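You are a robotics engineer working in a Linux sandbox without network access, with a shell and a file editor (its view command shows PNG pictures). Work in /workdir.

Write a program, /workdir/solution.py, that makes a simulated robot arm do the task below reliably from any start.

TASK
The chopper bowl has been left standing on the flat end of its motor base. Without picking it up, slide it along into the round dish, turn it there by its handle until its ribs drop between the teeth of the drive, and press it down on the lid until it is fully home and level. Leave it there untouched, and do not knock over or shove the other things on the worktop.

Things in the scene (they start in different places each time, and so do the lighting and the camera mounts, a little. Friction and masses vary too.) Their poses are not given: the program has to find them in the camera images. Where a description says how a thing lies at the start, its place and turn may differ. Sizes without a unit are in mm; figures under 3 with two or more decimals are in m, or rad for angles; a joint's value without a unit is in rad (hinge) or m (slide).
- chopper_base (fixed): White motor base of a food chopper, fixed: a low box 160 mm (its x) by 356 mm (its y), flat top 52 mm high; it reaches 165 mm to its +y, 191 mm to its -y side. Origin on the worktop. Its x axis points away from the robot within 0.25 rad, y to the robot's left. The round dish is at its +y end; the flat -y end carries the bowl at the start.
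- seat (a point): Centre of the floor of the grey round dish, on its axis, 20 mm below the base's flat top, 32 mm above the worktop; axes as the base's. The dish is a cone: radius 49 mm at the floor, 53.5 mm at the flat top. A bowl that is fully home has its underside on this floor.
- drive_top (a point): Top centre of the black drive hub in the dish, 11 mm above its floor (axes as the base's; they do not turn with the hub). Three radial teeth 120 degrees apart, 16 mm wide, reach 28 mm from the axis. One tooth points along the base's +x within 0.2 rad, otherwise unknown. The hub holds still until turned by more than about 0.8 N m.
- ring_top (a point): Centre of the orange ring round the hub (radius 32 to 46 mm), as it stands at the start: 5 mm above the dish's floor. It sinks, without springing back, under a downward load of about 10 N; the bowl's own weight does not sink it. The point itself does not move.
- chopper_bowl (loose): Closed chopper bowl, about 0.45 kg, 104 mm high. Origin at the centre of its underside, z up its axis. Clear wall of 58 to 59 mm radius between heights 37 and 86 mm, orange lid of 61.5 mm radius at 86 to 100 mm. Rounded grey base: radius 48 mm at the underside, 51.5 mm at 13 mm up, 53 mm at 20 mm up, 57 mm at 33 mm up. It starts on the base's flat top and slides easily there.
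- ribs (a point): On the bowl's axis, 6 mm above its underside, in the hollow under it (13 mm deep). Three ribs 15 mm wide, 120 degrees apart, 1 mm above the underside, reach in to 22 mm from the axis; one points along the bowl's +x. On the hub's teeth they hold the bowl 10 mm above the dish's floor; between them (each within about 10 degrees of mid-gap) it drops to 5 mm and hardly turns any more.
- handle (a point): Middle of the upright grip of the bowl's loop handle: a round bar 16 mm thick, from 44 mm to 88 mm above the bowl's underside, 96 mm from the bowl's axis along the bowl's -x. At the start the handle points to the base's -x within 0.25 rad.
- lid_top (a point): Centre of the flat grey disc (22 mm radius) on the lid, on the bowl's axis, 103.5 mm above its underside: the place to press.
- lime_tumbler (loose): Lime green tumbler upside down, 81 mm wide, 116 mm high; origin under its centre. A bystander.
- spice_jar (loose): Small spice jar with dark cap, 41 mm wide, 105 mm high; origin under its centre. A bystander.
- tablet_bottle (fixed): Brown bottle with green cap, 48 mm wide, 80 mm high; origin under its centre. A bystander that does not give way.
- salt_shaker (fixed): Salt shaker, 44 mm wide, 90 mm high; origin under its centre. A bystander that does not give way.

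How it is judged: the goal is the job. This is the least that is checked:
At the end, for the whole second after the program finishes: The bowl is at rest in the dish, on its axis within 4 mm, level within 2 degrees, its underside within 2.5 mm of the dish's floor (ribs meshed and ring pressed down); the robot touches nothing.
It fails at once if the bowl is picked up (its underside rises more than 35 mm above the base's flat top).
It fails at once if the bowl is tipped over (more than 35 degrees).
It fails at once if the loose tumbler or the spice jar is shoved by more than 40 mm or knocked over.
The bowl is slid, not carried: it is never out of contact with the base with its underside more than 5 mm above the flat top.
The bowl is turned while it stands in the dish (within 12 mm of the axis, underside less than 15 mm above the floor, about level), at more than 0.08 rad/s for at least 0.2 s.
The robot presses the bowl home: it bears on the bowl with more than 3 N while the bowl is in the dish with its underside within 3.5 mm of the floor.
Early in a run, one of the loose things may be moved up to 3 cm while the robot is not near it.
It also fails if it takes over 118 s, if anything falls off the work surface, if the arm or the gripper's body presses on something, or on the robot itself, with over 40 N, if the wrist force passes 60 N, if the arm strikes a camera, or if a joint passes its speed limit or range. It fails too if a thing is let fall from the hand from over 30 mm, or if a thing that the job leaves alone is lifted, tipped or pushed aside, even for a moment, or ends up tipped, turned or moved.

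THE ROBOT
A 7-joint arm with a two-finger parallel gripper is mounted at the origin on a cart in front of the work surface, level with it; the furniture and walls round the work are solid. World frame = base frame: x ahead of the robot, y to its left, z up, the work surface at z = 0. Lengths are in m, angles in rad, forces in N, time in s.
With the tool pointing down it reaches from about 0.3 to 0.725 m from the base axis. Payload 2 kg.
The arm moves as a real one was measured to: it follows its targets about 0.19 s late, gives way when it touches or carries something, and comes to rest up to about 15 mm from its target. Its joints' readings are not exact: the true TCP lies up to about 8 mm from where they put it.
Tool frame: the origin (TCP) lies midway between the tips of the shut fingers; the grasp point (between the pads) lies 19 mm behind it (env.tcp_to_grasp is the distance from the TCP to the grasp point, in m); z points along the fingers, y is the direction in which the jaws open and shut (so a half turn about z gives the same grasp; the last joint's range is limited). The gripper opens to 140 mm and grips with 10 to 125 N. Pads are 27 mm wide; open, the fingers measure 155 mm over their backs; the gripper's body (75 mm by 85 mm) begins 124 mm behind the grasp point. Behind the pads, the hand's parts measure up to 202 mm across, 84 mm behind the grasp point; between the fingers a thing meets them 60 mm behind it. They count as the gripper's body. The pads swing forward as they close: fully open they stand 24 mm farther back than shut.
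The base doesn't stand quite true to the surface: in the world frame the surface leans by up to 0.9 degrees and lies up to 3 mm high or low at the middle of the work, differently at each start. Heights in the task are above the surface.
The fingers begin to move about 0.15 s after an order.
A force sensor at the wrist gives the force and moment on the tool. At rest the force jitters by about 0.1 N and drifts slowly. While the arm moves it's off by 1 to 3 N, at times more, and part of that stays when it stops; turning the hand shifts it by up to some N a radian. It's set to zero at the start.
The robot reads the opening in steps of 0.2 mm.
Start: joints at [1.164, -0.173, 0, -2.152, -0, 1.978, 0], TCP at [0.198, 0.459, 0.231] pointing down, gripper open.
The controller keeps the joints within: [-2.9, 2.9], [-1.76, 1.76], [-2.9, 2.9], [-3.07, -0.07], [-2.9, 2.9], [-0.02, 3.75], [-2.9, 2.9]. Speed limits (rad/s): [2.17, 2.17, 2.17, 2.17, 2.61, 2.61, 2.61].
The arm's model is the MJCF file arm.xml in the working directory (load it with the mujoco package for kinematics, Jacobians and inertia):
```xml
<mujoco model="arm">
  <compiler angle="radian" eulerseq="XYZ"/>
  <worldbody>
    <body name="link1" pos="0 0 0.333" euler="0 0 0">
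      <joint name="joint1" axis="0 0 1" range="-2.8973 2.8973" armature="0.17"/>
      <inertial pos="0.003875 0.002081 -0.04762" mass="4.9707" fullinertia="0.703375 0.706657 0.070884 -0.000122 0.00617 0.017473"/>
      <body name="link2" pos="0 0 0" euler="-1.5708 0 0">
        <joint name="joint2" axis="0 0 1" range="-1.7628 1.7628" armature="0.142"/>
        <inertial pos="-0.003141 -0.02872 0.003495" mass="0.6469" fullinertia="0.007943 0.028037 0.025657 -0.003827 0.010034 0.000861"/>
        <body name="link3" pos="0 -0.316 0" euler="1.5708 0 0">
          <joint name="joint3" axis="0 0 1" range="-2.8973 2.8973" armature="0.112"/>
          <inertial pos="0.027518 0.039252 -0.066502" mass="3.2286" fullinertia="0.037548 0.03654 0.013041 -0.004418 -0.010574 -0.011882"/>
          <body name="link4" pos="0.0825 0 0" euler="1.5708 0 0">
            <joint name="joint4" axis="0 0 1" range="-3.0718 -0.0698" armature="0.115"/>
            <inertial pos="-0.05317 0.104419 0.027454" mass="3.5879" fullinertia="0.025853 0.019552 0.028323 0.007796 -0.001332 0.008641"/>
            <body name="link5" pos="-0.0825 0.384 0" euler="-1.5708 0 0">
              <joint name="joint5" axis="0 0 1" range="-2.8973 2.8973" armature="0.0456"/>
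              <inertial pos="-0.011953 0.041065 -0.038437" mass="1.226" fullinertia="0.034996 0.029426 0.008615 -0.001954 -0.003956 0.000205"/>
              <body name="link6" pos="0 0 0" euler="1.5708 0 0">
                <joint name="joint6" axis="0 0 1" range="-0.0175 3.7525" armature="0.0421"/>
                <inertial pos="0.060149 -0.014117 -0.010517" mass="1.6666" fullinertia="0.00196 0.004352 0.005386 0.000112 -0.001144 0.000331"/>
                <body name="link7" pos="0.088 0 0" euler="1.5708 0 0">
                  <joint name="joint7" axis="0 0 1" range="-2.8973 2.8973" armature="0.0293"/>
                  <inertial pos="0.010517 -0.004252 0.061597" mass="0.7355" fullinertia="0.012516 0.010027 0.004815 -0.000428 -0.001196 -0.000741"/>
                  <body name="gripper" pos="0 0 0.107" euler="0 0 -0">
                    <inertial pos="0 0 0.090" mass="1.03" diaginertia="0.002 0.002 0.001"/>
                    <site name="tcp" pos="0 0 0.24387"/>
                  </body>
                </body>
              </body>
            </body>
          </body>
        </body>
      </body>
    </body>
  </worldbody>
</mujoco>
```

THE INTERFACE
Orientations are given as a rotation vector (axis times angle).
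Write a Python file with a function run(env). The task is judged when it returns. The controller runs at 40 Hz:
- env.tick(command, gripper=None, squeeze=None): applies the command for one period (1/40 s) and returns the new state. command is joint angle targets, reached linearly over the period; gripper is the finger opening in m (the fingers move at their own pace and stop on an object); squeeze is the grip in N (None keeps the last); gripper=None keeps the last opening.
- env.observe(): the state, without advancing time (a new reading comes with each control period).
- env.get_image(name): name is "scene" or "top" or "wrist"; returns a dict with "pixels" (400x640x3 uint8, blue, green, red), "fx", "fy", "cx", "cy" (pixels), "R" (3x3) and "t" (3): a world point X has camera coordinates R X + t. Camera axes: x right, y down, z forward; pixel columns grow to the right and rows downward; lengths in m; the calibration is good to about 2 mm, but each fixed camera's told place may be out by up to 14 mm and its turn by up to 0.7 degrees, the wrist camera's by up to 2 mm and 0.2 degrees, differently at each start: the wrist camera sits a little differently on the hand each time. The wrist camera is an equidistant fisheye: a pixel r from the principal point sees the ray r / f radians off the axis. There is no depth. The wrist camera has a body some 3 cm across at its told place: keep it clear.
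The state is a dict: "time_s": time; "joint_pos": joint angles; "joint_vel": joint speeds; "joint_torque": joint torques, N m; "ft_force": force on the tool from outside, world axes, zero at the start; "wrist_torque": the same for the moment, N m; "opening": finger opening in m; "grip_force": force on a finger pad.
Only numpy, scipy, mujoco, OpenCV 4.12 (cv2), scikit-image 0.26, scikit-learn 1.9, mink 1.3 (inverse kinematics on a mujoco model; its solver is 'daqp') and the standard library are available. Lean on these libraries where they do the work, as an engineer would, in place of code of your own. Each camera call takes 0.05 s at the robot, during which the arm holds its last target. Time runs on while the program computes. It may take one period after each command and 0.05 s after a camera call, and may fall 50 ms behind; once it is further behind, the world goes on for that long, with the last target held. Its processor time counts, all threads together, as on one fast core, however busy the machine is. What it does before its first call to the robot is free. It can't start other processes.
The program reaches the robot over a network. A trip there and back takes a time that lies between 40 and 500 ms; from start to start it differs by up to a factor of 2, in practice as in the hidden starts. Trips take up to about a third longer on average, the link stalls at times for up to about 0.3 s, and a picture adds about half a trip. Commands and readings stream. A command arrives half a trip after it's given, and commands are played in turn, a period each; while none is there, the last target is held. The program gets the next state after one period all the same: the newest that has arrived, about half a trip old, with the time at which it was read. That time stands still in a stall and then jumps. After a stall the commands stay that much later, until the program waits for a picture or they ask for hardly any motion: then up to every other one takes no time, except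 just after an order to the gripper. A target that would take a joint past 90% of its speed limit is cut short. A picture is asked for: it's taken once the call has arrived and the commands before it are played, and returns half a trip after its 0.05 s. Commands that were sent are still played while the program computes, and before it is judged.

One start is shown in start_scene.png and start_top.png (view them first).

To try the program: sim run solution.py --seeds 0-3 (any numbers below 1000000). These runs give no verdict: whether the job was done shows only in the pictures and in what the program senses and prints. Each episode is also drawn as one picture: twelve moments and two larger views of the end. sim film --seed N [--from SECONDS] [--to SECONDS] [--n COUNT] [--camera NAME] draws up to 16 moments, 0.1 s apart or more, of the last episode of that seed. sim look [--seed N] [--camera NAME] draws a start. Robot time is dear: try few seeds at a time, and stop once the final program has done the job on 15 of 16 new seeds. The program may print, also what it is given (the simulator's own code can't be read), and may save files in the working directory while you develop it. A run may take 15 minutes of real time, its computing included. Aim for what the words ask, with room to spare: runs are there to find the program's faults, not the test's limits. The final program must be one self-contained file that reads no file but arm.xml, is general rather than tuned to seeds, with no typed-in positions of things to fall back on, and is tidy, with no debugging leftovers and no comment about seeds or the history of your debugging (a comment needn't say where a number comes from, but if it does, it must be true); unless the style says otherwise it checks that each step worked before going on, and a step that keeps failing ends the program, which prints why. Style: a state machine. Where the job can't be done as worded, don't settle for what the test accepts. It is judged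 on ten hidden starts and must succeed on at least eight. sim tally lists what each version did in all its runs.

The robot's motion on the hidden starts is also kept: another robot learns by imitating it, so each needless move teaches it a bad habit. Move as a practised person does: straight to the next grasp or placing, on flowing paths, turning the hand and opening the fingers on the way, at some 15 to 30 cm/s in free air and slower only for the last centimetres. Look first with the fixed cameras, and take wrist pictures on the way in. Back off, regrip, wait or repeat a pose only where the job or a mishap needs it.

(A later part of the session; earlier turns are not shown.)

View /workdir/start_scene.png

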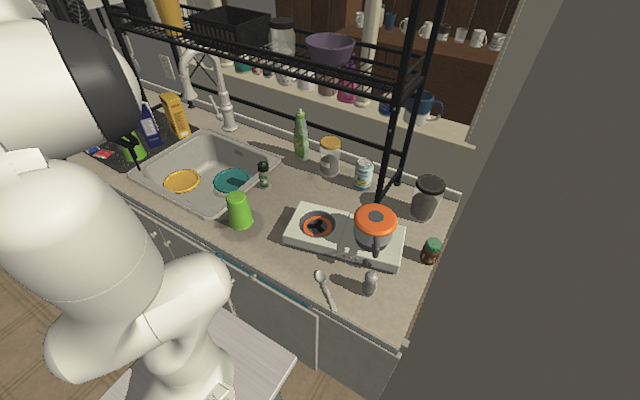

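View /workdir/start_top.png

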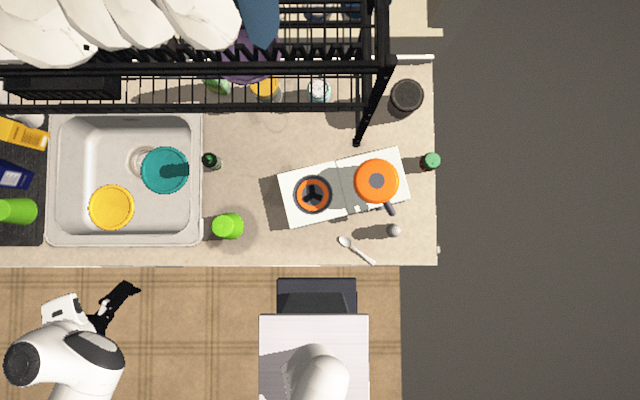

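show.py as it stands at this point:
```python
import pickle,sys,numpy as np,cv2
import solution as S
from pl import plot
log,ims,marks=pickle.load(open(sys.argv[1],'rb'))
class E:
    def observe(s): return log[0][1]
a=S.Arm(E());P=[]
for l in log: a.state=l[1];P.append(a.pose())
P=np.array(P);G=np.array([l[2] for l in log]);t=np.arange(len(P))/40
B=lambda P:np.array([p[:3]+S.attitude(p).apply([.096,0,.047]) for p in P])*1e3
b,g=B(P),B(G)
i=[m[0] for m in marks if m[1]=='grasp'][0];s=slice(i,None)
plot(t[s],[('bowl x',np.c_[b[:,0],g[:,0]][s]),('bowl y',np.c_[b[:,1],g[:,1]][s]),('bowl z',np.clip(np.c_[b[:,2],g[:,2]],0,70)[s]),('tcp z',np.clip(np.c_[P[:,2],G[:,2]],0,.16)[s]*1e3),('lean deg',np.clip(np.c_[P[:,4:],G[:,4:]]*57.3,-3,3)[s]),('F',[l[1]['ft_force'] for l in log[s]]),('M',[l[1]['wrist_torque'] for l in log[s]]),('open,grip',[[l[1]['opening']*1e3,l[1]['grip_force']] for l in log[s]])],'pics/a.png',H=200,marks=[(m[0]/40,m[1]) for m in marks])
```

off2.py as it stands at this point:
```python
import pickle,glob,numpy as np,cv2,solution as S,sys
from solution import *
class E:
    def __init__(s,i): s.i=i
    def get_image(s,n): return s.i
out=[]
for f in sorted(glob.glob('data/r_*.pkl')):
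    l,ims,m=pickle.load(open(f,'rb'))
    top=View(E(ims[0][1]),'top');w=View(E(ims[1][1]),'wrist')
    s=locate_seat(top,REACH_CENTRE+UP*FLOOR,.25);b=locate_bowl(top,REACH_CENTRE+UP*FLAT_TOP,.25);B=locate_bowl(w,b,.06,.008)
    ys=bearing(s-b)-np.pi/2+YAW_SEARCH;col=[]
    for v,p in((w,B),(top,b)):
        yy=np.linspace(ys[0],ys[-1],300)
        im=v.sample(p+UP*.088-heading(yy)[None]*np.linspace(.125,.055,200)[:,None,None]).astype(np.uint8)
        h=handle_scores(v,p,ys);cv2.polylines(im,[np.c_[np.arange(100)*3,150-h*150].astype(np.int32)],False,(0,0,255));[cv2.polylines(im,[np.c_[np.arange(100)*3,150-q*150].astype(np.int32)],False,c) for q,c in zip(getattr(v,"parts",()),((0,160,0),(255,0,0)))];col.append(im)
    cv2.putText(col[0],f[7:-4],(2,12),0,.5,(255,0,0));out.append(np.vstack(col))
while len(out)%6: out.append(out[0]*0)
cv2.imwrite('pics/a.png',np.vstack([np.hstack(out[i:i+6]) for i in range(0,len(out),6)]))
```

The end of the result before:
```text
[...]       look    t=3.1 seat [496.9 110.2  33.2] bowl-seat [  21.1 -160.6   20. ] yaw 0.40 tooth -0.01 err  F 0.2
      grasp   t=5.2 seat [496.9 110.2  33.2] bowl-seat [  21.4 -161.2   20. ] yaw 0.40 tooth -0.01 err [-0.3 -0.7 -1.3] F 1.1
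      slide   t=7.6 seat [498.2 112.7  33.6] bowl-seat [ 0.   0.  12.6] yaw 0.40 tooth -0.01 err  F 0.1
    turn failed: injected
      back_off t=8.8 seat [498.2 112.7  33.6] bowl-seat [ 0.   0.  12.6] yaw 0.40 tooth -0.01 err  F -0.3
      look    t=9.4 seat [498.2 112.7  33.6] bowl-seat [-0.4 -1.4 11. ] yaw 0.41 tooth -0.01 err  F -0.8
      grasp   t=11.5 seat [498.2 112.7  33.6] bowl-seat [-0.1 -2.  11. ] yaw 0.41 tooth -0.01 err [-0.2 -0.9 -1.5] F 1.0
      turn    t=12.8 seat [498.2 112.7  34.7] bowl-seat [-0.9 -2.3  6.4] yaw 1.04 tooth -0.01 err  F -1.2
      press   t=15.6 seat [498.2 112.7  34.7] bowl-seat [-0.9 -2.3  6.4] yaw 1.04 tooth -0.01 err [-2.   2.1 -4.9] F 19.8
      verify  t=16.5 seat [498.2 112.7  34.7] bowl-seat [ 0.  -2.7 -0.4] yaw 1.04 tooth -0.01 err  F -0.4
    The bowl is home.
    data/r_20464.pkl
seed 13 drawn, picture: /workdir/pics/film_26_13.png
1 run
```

```bash
cd /workdir; python off.py | grep -E "9537|15191|20464"; python show.py data/r_9537.pkl
```

View /workdir/pics/a.png

View /workdir/pics/film_24_11.png

```text
Traceback (most recent call last):
  File "/workdir/off.py", line 17, in <module>
    o=S.is_finger;S.is_finger=lambda c:c.max(-1)<0;B2,S2=wr();S.is_finger=o
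      ^^^^^^^^^^^
AttributeError: module 'solution' has no attribute 'is_finger'
```

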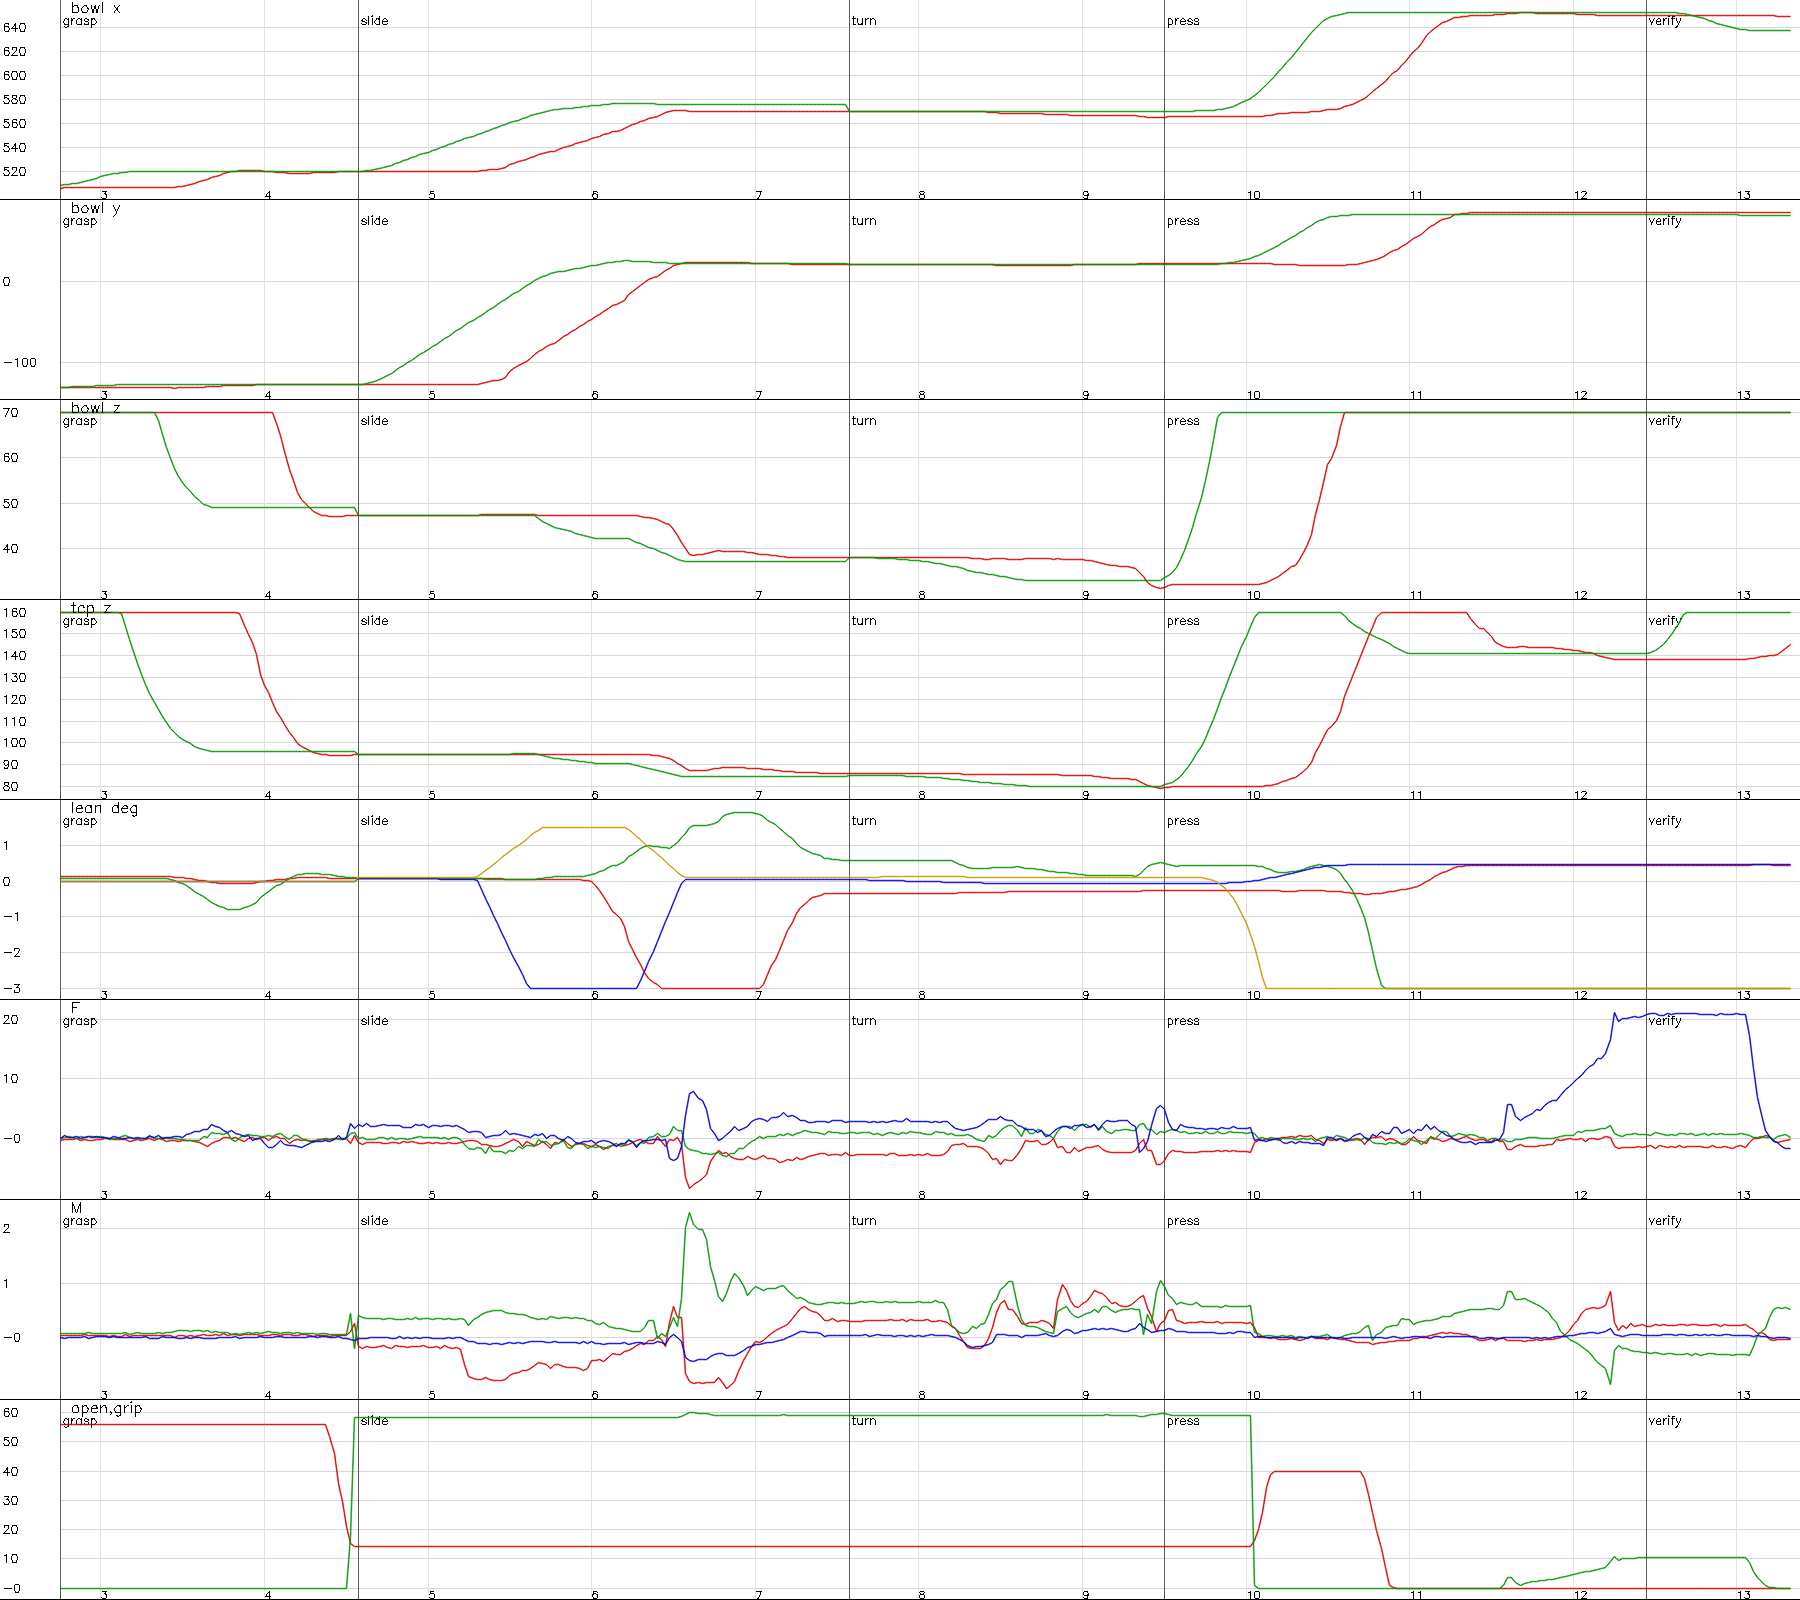

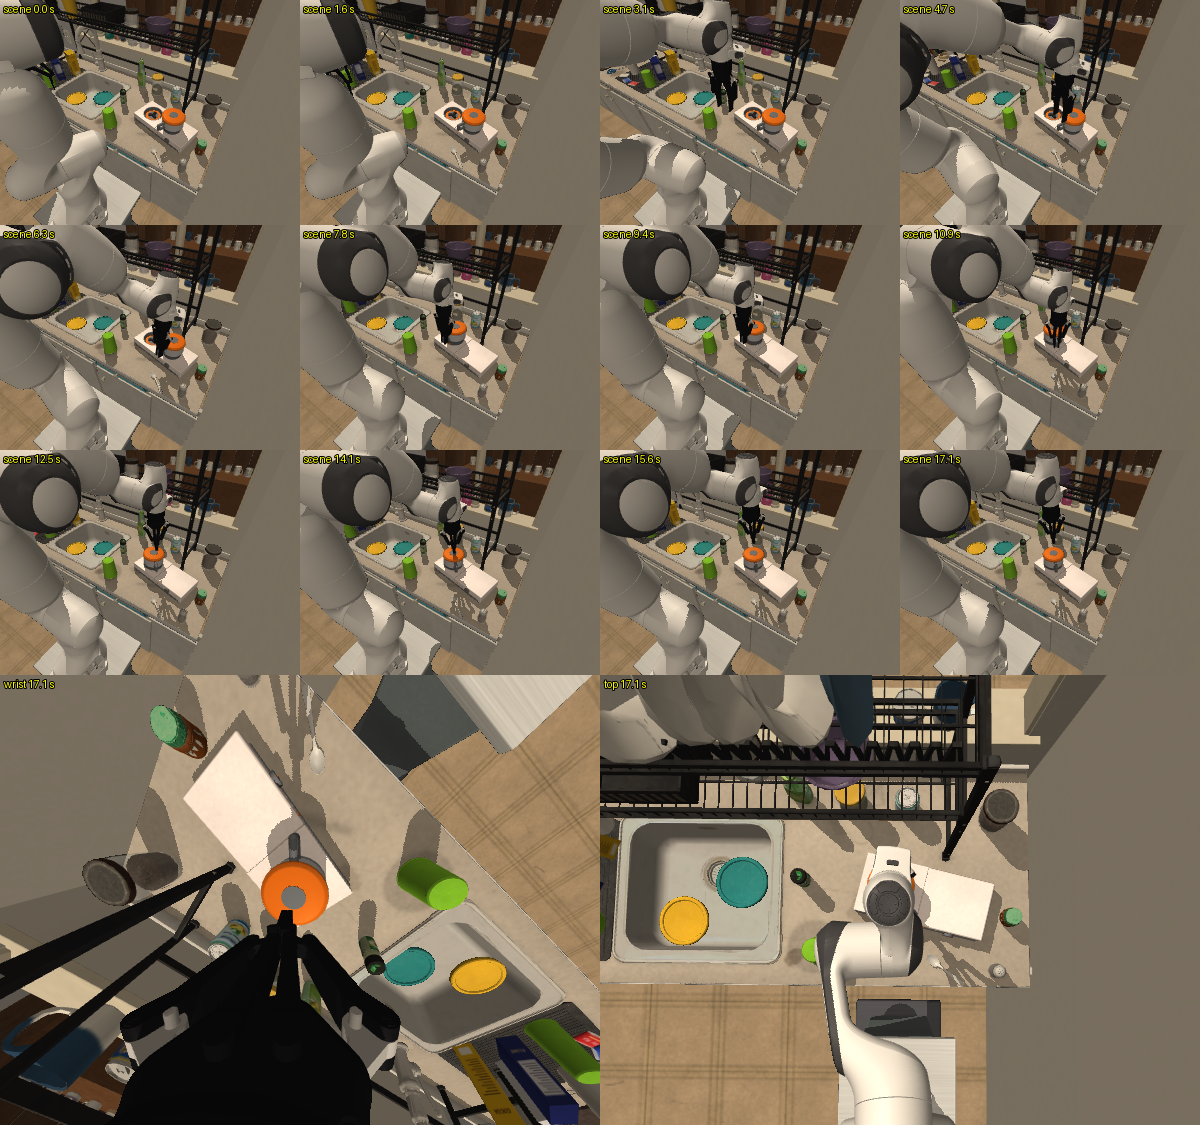

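```bash
cd /workdir; cat > st.py <<'E'
import pickle,glob,sys,os,numpy as np,solution as S
from solution import *
np.set_printoptions(precision=1,suppress=True,linewidth=170)
for f in sorted(glob.glob('data/r_*.pkl'),key=os.path.getmtime)[-int(sys.argv[1]):]:
    log,ims,marks=pickle.load(open(f,'rb'))
    class E:
        def observe(s): return log[0][1]
    a=Arm(E());P=[]
    for l in log: a.state=l[1];P.append(a.pose())
    P=np.array(P);z=np.array([(p[:3]+attitude(p).apply([.096,0,.047]))[2] for p in P])*1e3;F=np.array([l[1]['ft_force'] for l in log]);M=dict((m[1],m[0]) for m in marks)
    gap=log[M['press']][2][3];i=M['turn']+np.argmax(P[M['turn']:,3]>gap-.53);k=i+np.argmax(z[i:]<z[i]-3)
    j=M['press']+np.argmax(P[M['press']:,2]>.155);c=j+np.argmax(F[j:,2]>3.5);rel=M['press']+np.argmax([l[1]['opening']>.02 for l in log[M['press']:]])
    print(f[7:-4].rjust(6),'rise %.1f'%(z[M['slide']:M['turn']].max()-z[M['slide']]),'to teeth %.1f'%(z[M['slide']]-z[i]),'to ring %.1f'%(z[i]-z[rel-1]),'sink %.1f'%((P[c,2]-P[M['verify'],2])*1e3),'drop at %.2f end %.2f'%(P[k,3]-gap,P[rel,3]-gap),'maxF before press %.1f, Fz turn %.1f'%(np.linalg.norm(F[:c-2],axis=1).max(),F[k:rel,2].max()),'press %.1f'%F[M['verify'],2])
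E
python st.py 14; cat solution.py | sed -n '1,85p;200,300p'
```

```bash
cd /workdir; sed -n '300,600p' solution.py
```

```text
"""Seat a chopper bowl on its motor base: slide it into the dish, turn it, press it home.

The fixed top camera gives the layout and the wrist camera refines it above the handle.
One grip on the handle does the sliding and the turning; the shut fingers then press the lid.
"""
from collections import Counter, deque

import cv2
import mink
import mujoco
import numpy as np
from scipy.interpolate import BPoly
from scipy.ndimage import gaussian_filter1d
from scipy.optimize import least_squares
from scipy.spatial.transform import Rotation

# Heights above the worktop.
FLAT_TOP = 0.052
FLOOR = 0.032
# Heights above the dish's floor.
RING_TOP = 0.005
HUB_TOP = 0.011
ON_TEETH = 0.010
RING_RADII = (0.032, 0.046)
TOOTH_PITCH = 2 * np.pi / 3
# The bowl, with heights above its underside.
LID_TOP = 0.1035
LID_RIM = (0.087, 0.094)
LID_RADIUS = 0.0615
DISC_RADIUS = 0.022
HANDLE_RADIUS = 0.096
HANDLE_ARMS = (0.044, 0.088)
HANDLE_THICKNESS = 0.016

# The arm behaves as a joint spring plus a Cartesian spring at the flange, with dry friction.
JOINT_STIFFNESS = np.diag([40.0, 30, 50, 25, 35, 25, 10])
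FLANGE_STIFFNESS = np.diag([400.0, 400, 400, 15, 15, 15])
FRICTION_LOW = np.array([-0.80, -2.05, -0.50, -0.57, -1.14, -0.62, -0.36])
FRICTION_HIGH = np.array([0.45, -0.08, 0.58, 1.30, 0.80, 0.62, 0.41])

PERIOD = 1 / 40
FREE_SPEED = 0.28
HOP_SPEED = 0.20
SLIDE_SPEED = 0.14
TURN_SPEED = 0.09
NEAR_SPEED = 0.04
ACCELERATION = 0.6

PAD_WIDTH = 0.027
OPENING = 0.056
RELEASE_OPENING = 0.040
GRIP = 60.0
LOOK_HEIGHT = 0.105         # of the wrist picture, above the grasp
YAW_SEARCH = np.arange(-0.5, 0.5, 0.01)
TRAIL = 0.2                 # the ribs land this far round from the middle of the teeth
SLIDE_DRAG = 2.5
OVERSHOOT = 0.006
DIP = 0.07                  # tilt of the bowl as it enters the dish
DIP_SPAN = (0.015, 0.07)    # the tilt builds up between these distances from the dish's axis
KEEP_DOWN = 1.0             # too light to sink the ring
PRESS_FORCE = 20.0
PRESS_LEAN = 0.22           # keeps the wrist in front of the dish rack
HOME_TOLERANCE = 0.0045     # allows for the error of the measured height
FORCE_LIMIT = 38.0
TIME_LIMIT = 85.0           # no new attempt is begun after this
MAX_FAILURES = 3

UP = np.array([0.0, 0.0, 1.0])
REACH_CENTRE = np.array([0.5, 0.0, 0.0])
REACH_HALF_WIDTH = 0.25


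class StepFailed(Exception):
    """A step of the job did not work; the message says why."""


def heading(angle):
    """Horizontal unit vector(s) at the given angle(s) from +x."""
    angle = np.asarray(angle, float)
    return np.stack([np.cos(angle), np.sin(angle), np.zeros_like(angle)], -1)


def bearing(vector):
    return np.arctan2(vector[1], vector[0])

    circles = [(DISC_RADIUS, LID_TOP, LID_TOP, False), (LID_RADIUS, *LID_RIM, True)]
    return fit_circles(view, lid - UP * LID_RIM[1], circles, height_sigma, "lid")


def locate_seat(view, around, reach):
    """Centre of the dish's floor, whose height is taken as given."""
    ring = find_annulus(view, around + UP * RING_TOP, reach, *RING_RADII, "dish")
    circles = [(RING_RADII[0], 0, RING_TOP, False), (RING_RADII[1], 0, RING_TOP, True)]
    return fit_circles(view, ring - UP * RING_TOP, circles, 1e-5, "dish")


def tooth_angle(view, seat):
    """Direction of the one of the hub's three dark teeth that is nearest to +x."""
    angles = np.linspace(0, 2 * np.pi, 120, endpoint=False)
    points = heading(angles)[:, None] * np.linspace(0.016, 0.025, 6)[:, None]
    shade = np.log(view.sample(seat + UP * HUB_TOP + points).mean((1, 2)) + 5)
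    return np.angle(-(shade * np.exp(3j * angles)).sum()) / 3


def handle_scores(view, bowl, angles):
    """How well the handle fits the picture, for each direction of the bowl's +x.

    Light can make the handle darker or brighter than its background, but it has
    an edge on both sides and is a cooler grey than what lies beside it.
    """
    along, across = -heading(angles)[:, None], heading(angles + np.pi / 2)[:, None]
    spine = bowl + along * np.linspace(0.072, 0.100, 10)[:, None]
    half = HANDLE_THICKNESS / 2
    middle = np.log(view.sample(spine + UP * HANDLE_ARMS[1]) + 5)
    edges, tints = [], []
    for side in (across, -across):
        # Seen from one side, the loop's lower arm makes that side's outline.
        facing = ((view.origin - spine) * side).sum(-1, keepdims=True) > half
        outline = spine + UP * np.where(facing, *HANDLE_ARMS) + side * half
        colours = np.array([view.sample(outline + side * d) for d in (-0.004, -0.0015, 0.001, 0.0035)])
        seen = ~view.is_finger(colours).any(0)
        logs = np.log(colours + 5)
        edges.append((np.sqrt(np.abs(np.diff(logs.mean(-1), axis=0)).max(0)) * seen).mean(1))
        cooler = middle - logs[-1]
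        tints.append((np.clip(cooler[..., 0] - cooler[..., 2], -0.12, 0.12) * seen).mean(1))
    return gaussian_filter1d(np.sqrt(np.prod(edges, 0)) + 3 * np.mean(tints, 0), 2)


# ---------------------------------------------------------------- motion
# A pose is [x, y, z, yaw, lean about x, lean about y] of the TCP; no lean is straight down.

def make_pose(position, yaw, lean=(0.0, 0.0)):
    return np.r_[position, yaw, lean]


def raised(pose, height):
    return pose + np.r_[UP * height, 0, 0, 0]


def attitude(pose):
    return Rotation.from_rotvec([*pose[4:], 0]) * Rotation.from_euler("xz", [np.pi, pose[3]])


def curve(*poses):
    """A Bezier curve from the first pose to the last, drawn towards the ones between."""
    return BPoly(np.array(poses)[:, None], [0, 1])(np.linspace(0, 1, 200))


def timed(path, speed, slow_within=0.0):
    """The path's poses, one a period, at NEAR_SPEED over the last slow_within metres."""
    steps = np.diff(path, axis=0)
    steps = np.maximum(np.linalg.norm(steps[:, :3], axis=1), 0.09 * np.linalg.norm(steps[:, 3:], axis=1)) + 1e-9
    done = np.r_[0, np.cumsum(steps)]
    left = done[-1] - done
    squared = 2 * ACCELERATION * np.minimum(done, left)
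    squared = np.minimum(squared, NEAR_SPEED ** 2 + 2 * ACCELERATION * np.maximum(left - slow_within, 0))
    speeds = np.minimum(np.sqrt(squared), speed)
    times = np.r_[0, np.cumsum(2 * steps / (speeds[1:] + speeds[:-1]))]
    ticks = np.linspace(0, times[-1], int(times[-1] / PERIOD) + 2)[1:]
    return np.stack([np.interp(ticks, times, column) for column in path.T], 1)


class Arm:
    """Streams poses to the arm, offsetting the targets for joint friction and for known loads."""

    def __init__(self, env):
        self.env = env
        self.model = mujoco.MjModel.from_xml_path("arm.xml")
        self.planned = mink.Configuration(self.model)
        self.actual = mink.Configuration(self.model)
        self.tool_task = mink.FrameTask("tcp", "site", position_cost=1.0, orientation_cost=0.5)
        self.elbow_task = mink.PostureTask(self.model, cost=0.02 * np.eye(7)[2])
        self.limits = [mink.ConfigurationLimit(self.model)]
        self.state = env.observe()
        self.planned.update(self.state["joint_pos"])
        self.elbow_task.set_target(self.state["joint_pos"])
        self.readings = deque([self.state], maxlen=20)
        self.target = self.pose()
        self.friction = np.zeros(7)
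        self.wrench = np.zeros(6)
        self.opening = None
        self.guarded = True

    def pose(self):
        """The pose that the joints' readings give."""
        self.actual.update(self.state["joint_pos"])
Traceback (most recent call last):
  File "/workdir/st.py", line 13, in <module>
    print(f[7:-4].rjust(6),'rise %.1f'%(z[M['slide']:M['turn']].max()-z[M['slide']]),'to teeth %.1f'%(z[M['slide']]-z[i]),'to ring %.1f'%(z[i]-z[rel-1]),'sink %.1f'%((P[c,2]-P[M['verify'],2])*1e3),'drop at %.2f end %.2f'%(P[k,3]-gap,P[rel,3]-gap),'maxF before press %.1f, Fz turn %.1f'%(np.linalg.norm(F[:c-2],axis=1).max(),F[k:rel,2].max()),'press %.1f'%F[M['verify'],2])
                                                                                                                                                                                ~^^^^^^^^^^
KeyError: 'verify'
```

```text
        self.actual.update(self.state["joint_pos"])
        tcp = self.actual.get_transform_frame_to_world("tcp", "site")
        x_axis, _, z_axis = tcp.rotation().as_matrix().T
        return make_pose(tcp.translation(), bearing(x_axis), np.cross(z_axis, UP)[:2])

    def recent(self, key, count):
        return np.array([reading[key] for reading in list(self.readings)[-count:]])

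    def force(self):
        return self.recent("ft_force", 4).mean(0)

    def is_still(self, readings=5):
        return np.ptp(self.recent("joint_pos", readings), axis=0).max() < 0.0015

    def jacobian(self, point):
        """World Jacobian of a point that moves with the hand."""
        jac = np.zeros((6, 7))
        mujoco.mj_jac(self.model, self.planned.data, jac[:3], jac[3:], point, self.model.body("gripper").id)
        return jac

    def step(self, pose, push=(0.0, 0.0, 0.0), at=None):
        """Play one period towards a pose, exerting the force `push` at the point `at`."""
        before = self.planned.q
        self.tool_task.set_target(mink.SE3.from_rotation_and_translation(
            mink.SO3.from_matrix(attitude(pose).as_matrix()), pose[:3]))
        for _ in range(2):
            change = mink.solve_ik(self.planned, [self.tool_task, self.elbow_task], 1.0, "daqp",
                                   1e-6, limits=self.limits)
            self.planned.integrate_inplace(change, 1.0)
        joints = self.planned.q
        build_up = np.clip(600 * (joints - before), -0.4, 0.4)
        self.friction = np.clip(self.friction + build_up, FRICTION_LOW, FRICTION_HIGH)
        lever = np.zeros(3) if at is None else at - pose[:3]
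        self.wrench += 0.25 * (np.r_[push, np.cross(lever, push)] - self.wrench)
        flange = self.jacobian(self.planned.data.body("gripper").xpos)
        stiffness = JOINT_STIFFNESS + flange.T @ FLANGE_STIFFNESS @ flange
        torque = self.friction + self.jacobian(pose[:3]).T @ self.wrench
        self.target = pose
        self.state = self.env.tick(joints + np.linalg.solve(stiffness, torque), self.opening, GRIP)
        if self.state["time_s"] > self.readings[-1]["time_s"]:
            self.readings.append(self.state)
        if self.guarded and np.linalg.norm(self.force()) > FORCE_LIMIT:
            raise StepFailed("the hand met too much force")

    def follow(self, path, speed, slow_within=0.0):
        for pose in timed(path, speed, slow_within):
            self.step(pose)

    def hold(self, seconds, until=lambda: False, **load):
        """Stay at the target until the condition holds; False if the time ran out first."""
        for _ in range(int(seconds / PERIOD)):
            if until():
                return True
            self.step(self.target, **load)
        return until()


# ---------------------------------------------------------------- the job

class Job:
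    """The state machine: each state does one step, checks it and returns the next state.

    A failed step leads through back_off to a fresh look, which decides where to go on.
    """

    def __init__(self, env):
        self.env = env
        self.arm = Arm(env)
        self.failures = Counter()
        self.seat = None            # centre of the dish's floor
        self.bowl = None            # centre of the bowl's underside
        self.yaw = None             # direction of the bowl's +x, away from the handle
        self.tooth = None           # direction of one tooth of the hub
        self.yaws = None            # the directions in which to look for the handle...
        self.yaw_prior = None       # ...and how well each fitted the top picture
        self.grip = None            # the hand's pose when it took hold
        self.bowl_in_hand = None

    def run(self):
        state = self.survey
        while state:
            try:
                state = state()
            except StepFailed as reason:
                name = state.__name__
                self.failures[name] += 1
                print(f"{name} failed: {reason}")
                if state != self.survey:
                    self.back_off()
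                    state = self.look
                if self.failures[name] >= MAX_FAILURES or self.arm.state["time_s"] > TIME_LIMIT:
                    print(f"Giving up: {name} did not work ({reason}).")
                    return
        print("The bowl is home.")

    # States

    def survey(self):
        """Find the dish, its teeth, the bowl and its handle from above."""
        top = View(self.env, "top")
        self.seat = locate_seat(top, REACH_CENTRE + UP * FLOOR, REACH_HALF_WIDTH)
        self.bowl = locate_bowl(top, REACH_CENTRE + UP * FLAT_TOP, REACH_HALF_WIDTH)
        self.tooth = tooth_angle(top, self.seat)
        self.yaws = bearing(self.seat - self.bowl) - np.pi / 2 + YAW_SEARCH
        self.yaw_prior = handle_scores(top, self.bowl, self.yaws)
        self.yaw = self.yaws[self.yaw_prior.argmax()]
        return self.look

    def look(self):
        """Go above the handle and measure the bowl and the dish with the wrist camera."""
        arm = self.arm
        above = raised(self.handle_pose(), LOOK_HEIGHT)
        dish_in_view = apart(self.bowl, self.seat) > LID_RADIUS + RING_RADII[1]
        if dish_in_view:
            # Held so, the fingers leave the dish in sight.
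            above[3] = min(self.yaw, bearing(self.seat - self.bowl) - np.pi / 2)
            above[:3] += 0.015 * heading(above[3])
        arm.opening = OPENING
        arm.follow(curve(arm.target, raised(above, 0.04), above), FREE_SPEED)
        arm.hold(0.15)
        wrist = View(self.env, "wrist")
        self.bowl = locate_bowl(wrist, self.bowl, 0.06, height_sigma=0.008)
        if dish_in_view:
            self.seat[2] = self.bowl[2] - (FLAT_TOP - FLOOR)
            self.seat = locate_seat(wrist, self.seat, 0.04)
        scores = handle_scores(wrist, self.bowl, self.yaws)
        self.yaw = self.yaws[(scores + 0.7 * self.yaw_prior).argmax()]
        meshed = self.bowl[2] - self.seat[2] < (ON_TEETH + RING_TOP) / 2
        return self.press if meshed and self.is_in_dish(self.bowl) else self.grasp

    def grasp(self):
        """Come down round the handle and grip it."""
        arm = self.arm
        handle = self.handle_pose()
        arm.follow(curve(arm.target, raised(handle, 0.08), raised(handle, 0.06), handle), FREE_SPEED, 0.005)
        arm.opening = 0.0
        gripped = arm.hold(2.5, lambda: arm.state["grip_force"] > GRIP / 2 and arm.is_still())
        if not gripped or abs(arm.state["opening"] - HANDLE_THICKNESS) > 0.006:
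            raise StepFailed(f"the fingers are {1000 * arm.state['opening']:.0f} mm apart, not on the handle")
        # The pads square the bowl up to the hand; only its distance and height stay as seen.
        self.grip = arm.pose()
        self.yaw = self.grip[3]
        offset = self.bowl - self.grip[:3]
        offset = (offset @ heading(self.yaw)) * heading(self.yaw) + offset[2] * UP
        self.bowl_in_hand = attitude(self.grip).inv().apply(offset)
        in_dish = self.is_in_dish(self.bowl)
        self.bowl = self.held_bowl()
        return self.turn if in_dish else self.slide

    def slide(self):
        """Slide the bowl along the flat top and let it down onto the teeth."""
        arm = self.arm
        start = make_pose(self.bowl, self.yaw)
        # The handle trails a little, away from whatever stands beyond the dish.
        self.yaw = max(self.yaw, self.tooth + TRAIL)
        # Over the dish the leading edge dips in, so that the far wall stops and centres the bowl.
        way = heading(bearing(self.seat - self.bowl))
        past = make_pose(np.r_[self.seat[:2], self.bowl[2]] + OVERSHOOT * way, self.yaw)
        path = timed(curve(start, past), SLIDE_SPEED, 0.015)
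        left = (self.seat - path[:, :3]) @ way
        path[:, 4:] = np.outer(np.interp(left, DIP_SPAN, [DIP, 0]), np.cross(UP, way)[:2])
        path[:, 2] -= np.interp(left, [0, 0.02], [ON_TEETH / 2, 0])

        def gauge_floor():
            """Standing on the flat top, the bowl tells how high the base is near the dish."""
            bowl = self.held_bowl()
            if apart(bowl, self.seat) > DIP_SPAN[1]:
                self.seat[2] = bowl[2] - (FLAT_TOP - FLOOR)

        self.steer(path, SLIDE_DRAG, watch=gauge_floor)
        inside = make_pose(self.seat + UP * ON_TEETH + OVERSHOOT / 3 * way, self.yaw)
        self.steer(timed(curve(path[-1], inside), NEAR_SPEED / 2))

        def dropped():
            return self.is_in_dish(self.held_bowl())

        def settled():
            return dropped() and arm.is_still()

        if not self.bear_down(1.5, settled):
            print("The bowl rests on the rim; circling it in.")
            turns = np.linspace(0, 6 * np.pi, 300)
            spiral = np.tile(raised(inside, 0.007), (len(turns), 1))
            spiral[:, :3] += np.minimum(0.001 * turns, 0.012)[:, None] * heading(turns)
            self.steer(timed(spiral, NEAR_SPEED * 0.75), SLIDE_DRAG, until=dropped)
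            self.steer([make_pose(np.r_[self.held_bowl()[:2], inside[2]], self.yaw)])
            if not self.bear_down(1.5, settled):
                raise StepFailed("the bowl did not drop into the dish")
        self.bowl = self.held_bowl()
        self.seat[:2] = self.bowl[:2]
        return self.turn

    def turn(self):
        """Turn the bowl anticlockwise about the dish's axis until its ribs drop between the teeth."""
        arm = self.arm
        gap = self.tooth + TOOTH_PITCH / 2
        start = make_pose(self.bowl, self.yaw)
        meshed = make_pose(self.bowl - UP * (ON_TEETH - RING_TOP), gap)

        def gauge_floor():
            """Riding on the teeth, the bowl tells how high the dish's floor is."""
            if arm.pose()[3] < self.tooth + TOOTH_PITCH / 4:
                self.seat[2] = self.held_bowl()[2] - ON_TEETH

        def dropped():
            gauge_floor()
            return self.held_bowl()[2] - self.seat[2] < ON_TEETH - 0.003

        path = timed(curve(start, make_pose(self.bowl, gap - 0.3), meshed), TURN_SPEED, 0.01)
        self.steer(path, watch=gauge_floor)
        if not self.bear_down(1.8, dropped):
            print("The ribs are still on the teeth; turning to and fro.")
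            sweep = np.tile(meshed, (200, 1))
            sweep[:, 3] += 0.35 * np.sin(np.linspace(0, 2 * np.pi, len(sweep)))
            self.steer(timed(sweep, NEAR_SPEED / 2), until=dropped)
            if not self.bear_down(1.0, dropped):
                raise StepFailed("the ribs did not drop between the teeth")
        self.bowl, self.yaw = self.held_bowl(), arm.target[3]
        self.bowl_in_hand = None
        arm.opening = RELEASE_OPENING
        arm.hold(0.1)
        return self.press

    def press(self):
        """Go over to the lid, shutting the fingers on the way, and press it down."""
        arm = self.arm
        lean = -PRESS_LEAN * heading(bearing(self.seat) + np.pi / 2)[:2]
        height = RING_TOP + LID_TOP + PAD_WIDTH / 2 * np.sin(PRESS_LEAN)
        lid = make_pose(self.seat + UP * height, self.yaw, lean)
        rise = [raised(arm.target, max(0.0, lid[2] + h - arm.target[2])) for h in (0.01, 0.05)]
        for pose in timed(curve(arm.target, *rise, raised(lid, 0.06), raised(lid, 0.03), lid), HOP_SPEED, 0.012):
            if pose[2] > lid[2] + 0.01:
                arm.opening = 0.0
            arm.step(pose)
        force = PRESS_FORCE + 4.0 * self.failures["verify"]
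        for share in np.linspace(0, 1, 24):
            arm.step(lid, push=-share * force * UP)
        if not arm.hold(2.5, lambda: arm.force()[2] > 0.8 * force and arm.is_still(10), push=-force * UP):
            raise StepFailed(f"the lid pushes back with only {arm.force()[2]:.0f} N")
        return self.verify

    def verify(self):
        """Lift the hand away and measure where the bowl stands."""
        arm = self.arm
        away = arm.target.copy()
        away[:3] -= 0.07 * attitude(away).apply(UP)
        arm.follow(curve(arm.target, raised(arm.target, 0.03), away), HOP_SPEED)
        arm.hold(0.2)
        self.bowl = locate_bowl(View(self.env, "wrist"), self.seat, 0.03, height_sigma=0.008)
        height = self.bowl[2] - self.seat[2]
        if height > HOME_TOLERANCE or not self.is_in_dish(self.bowl):
            raise StepFailed(f"the bowl stands {1000 * height:.1f} mm above the dish's floor")
        return None

    def back_off(self):
        """Let go and rise clear of the bowl."""
        arm = self.arm
        if self.bowl_in_hand is not None:
            self.bowl, self.yaw = self.held_bowl(), arm.pose()[3]
            self.bowl_in_hand = None
        self.yaws, self.yaw_prior = self.yaw + YAW_SEARCH, 0.0
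        arm.guarded = False
        arm.opening = OPENING
        arm.hold(0.3)
        clear = max(0.02, self.handle_pose()[2] + LOOK_HEIGHT - arm.target[2])
        arm.follow(curve(arm.target, raised(arm.target, clear)), HOP_SPEED)
        arm.hold(1.0, lambda: np.linalg.norm(arm.force()) < FORCE_LIMIT / 4)
        arm.guarded = True

    # The bowl and the hand

    def handle_pose(self):
        height = np.mean(HANDLE_ARMS) - self.env.tcp_to_grasp
        return make_pose(self.bowl - HANDLE_RADIUS * heading(self.yaw) + UP * height, self.yaw)

    def held_bowl(self):
        """Where the hand's pose puts the underside of the bowl that it holds."""
        pose = self.arm.pose()
        return pose[:3] + attitude(pose).apply(self.bowl_in_hand)

    def is_in_dish(self, bowl):
        return apart(bowl, self.seat) < 0.015 and bowl[2] - self.seat[2] < ON_TEETH + 0.005

    def steer(self, bowl_poses, drag=0.0, until=lambda: False, watch=lambda: None):
        """Take the held bowl through the given poses, keeping it down and overcoming its drag."""
        way = np.zeros(3)
        for before, bowl in zip([bowl_poses[0], *bowl_poses], bowl_poses):
            if until():
                return
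            if apart(bowl, before) > 0:
                way = heading(bearing(bowl - before))
            swing = Rotation.from_euler("z", bowl[3] - self.grip[3])
            hand = make_pose(bowl[:3], bowl[3], bowl[4:] + swing.apply([*self.grip[4:], 0])[:2])
            hand[:3] -= attitude(hand).apply(self.bowl_in_hand)
            self.arm.step(hand, push=drag * way - KEEP_DOWN * UP, at=bowl[:3])
            watch()

    def bear_down(self, seconds, until):
        return self.arm.hold(seconds, until, push=-KEEP_DOWN * UP, at=self.held_bowl())
```

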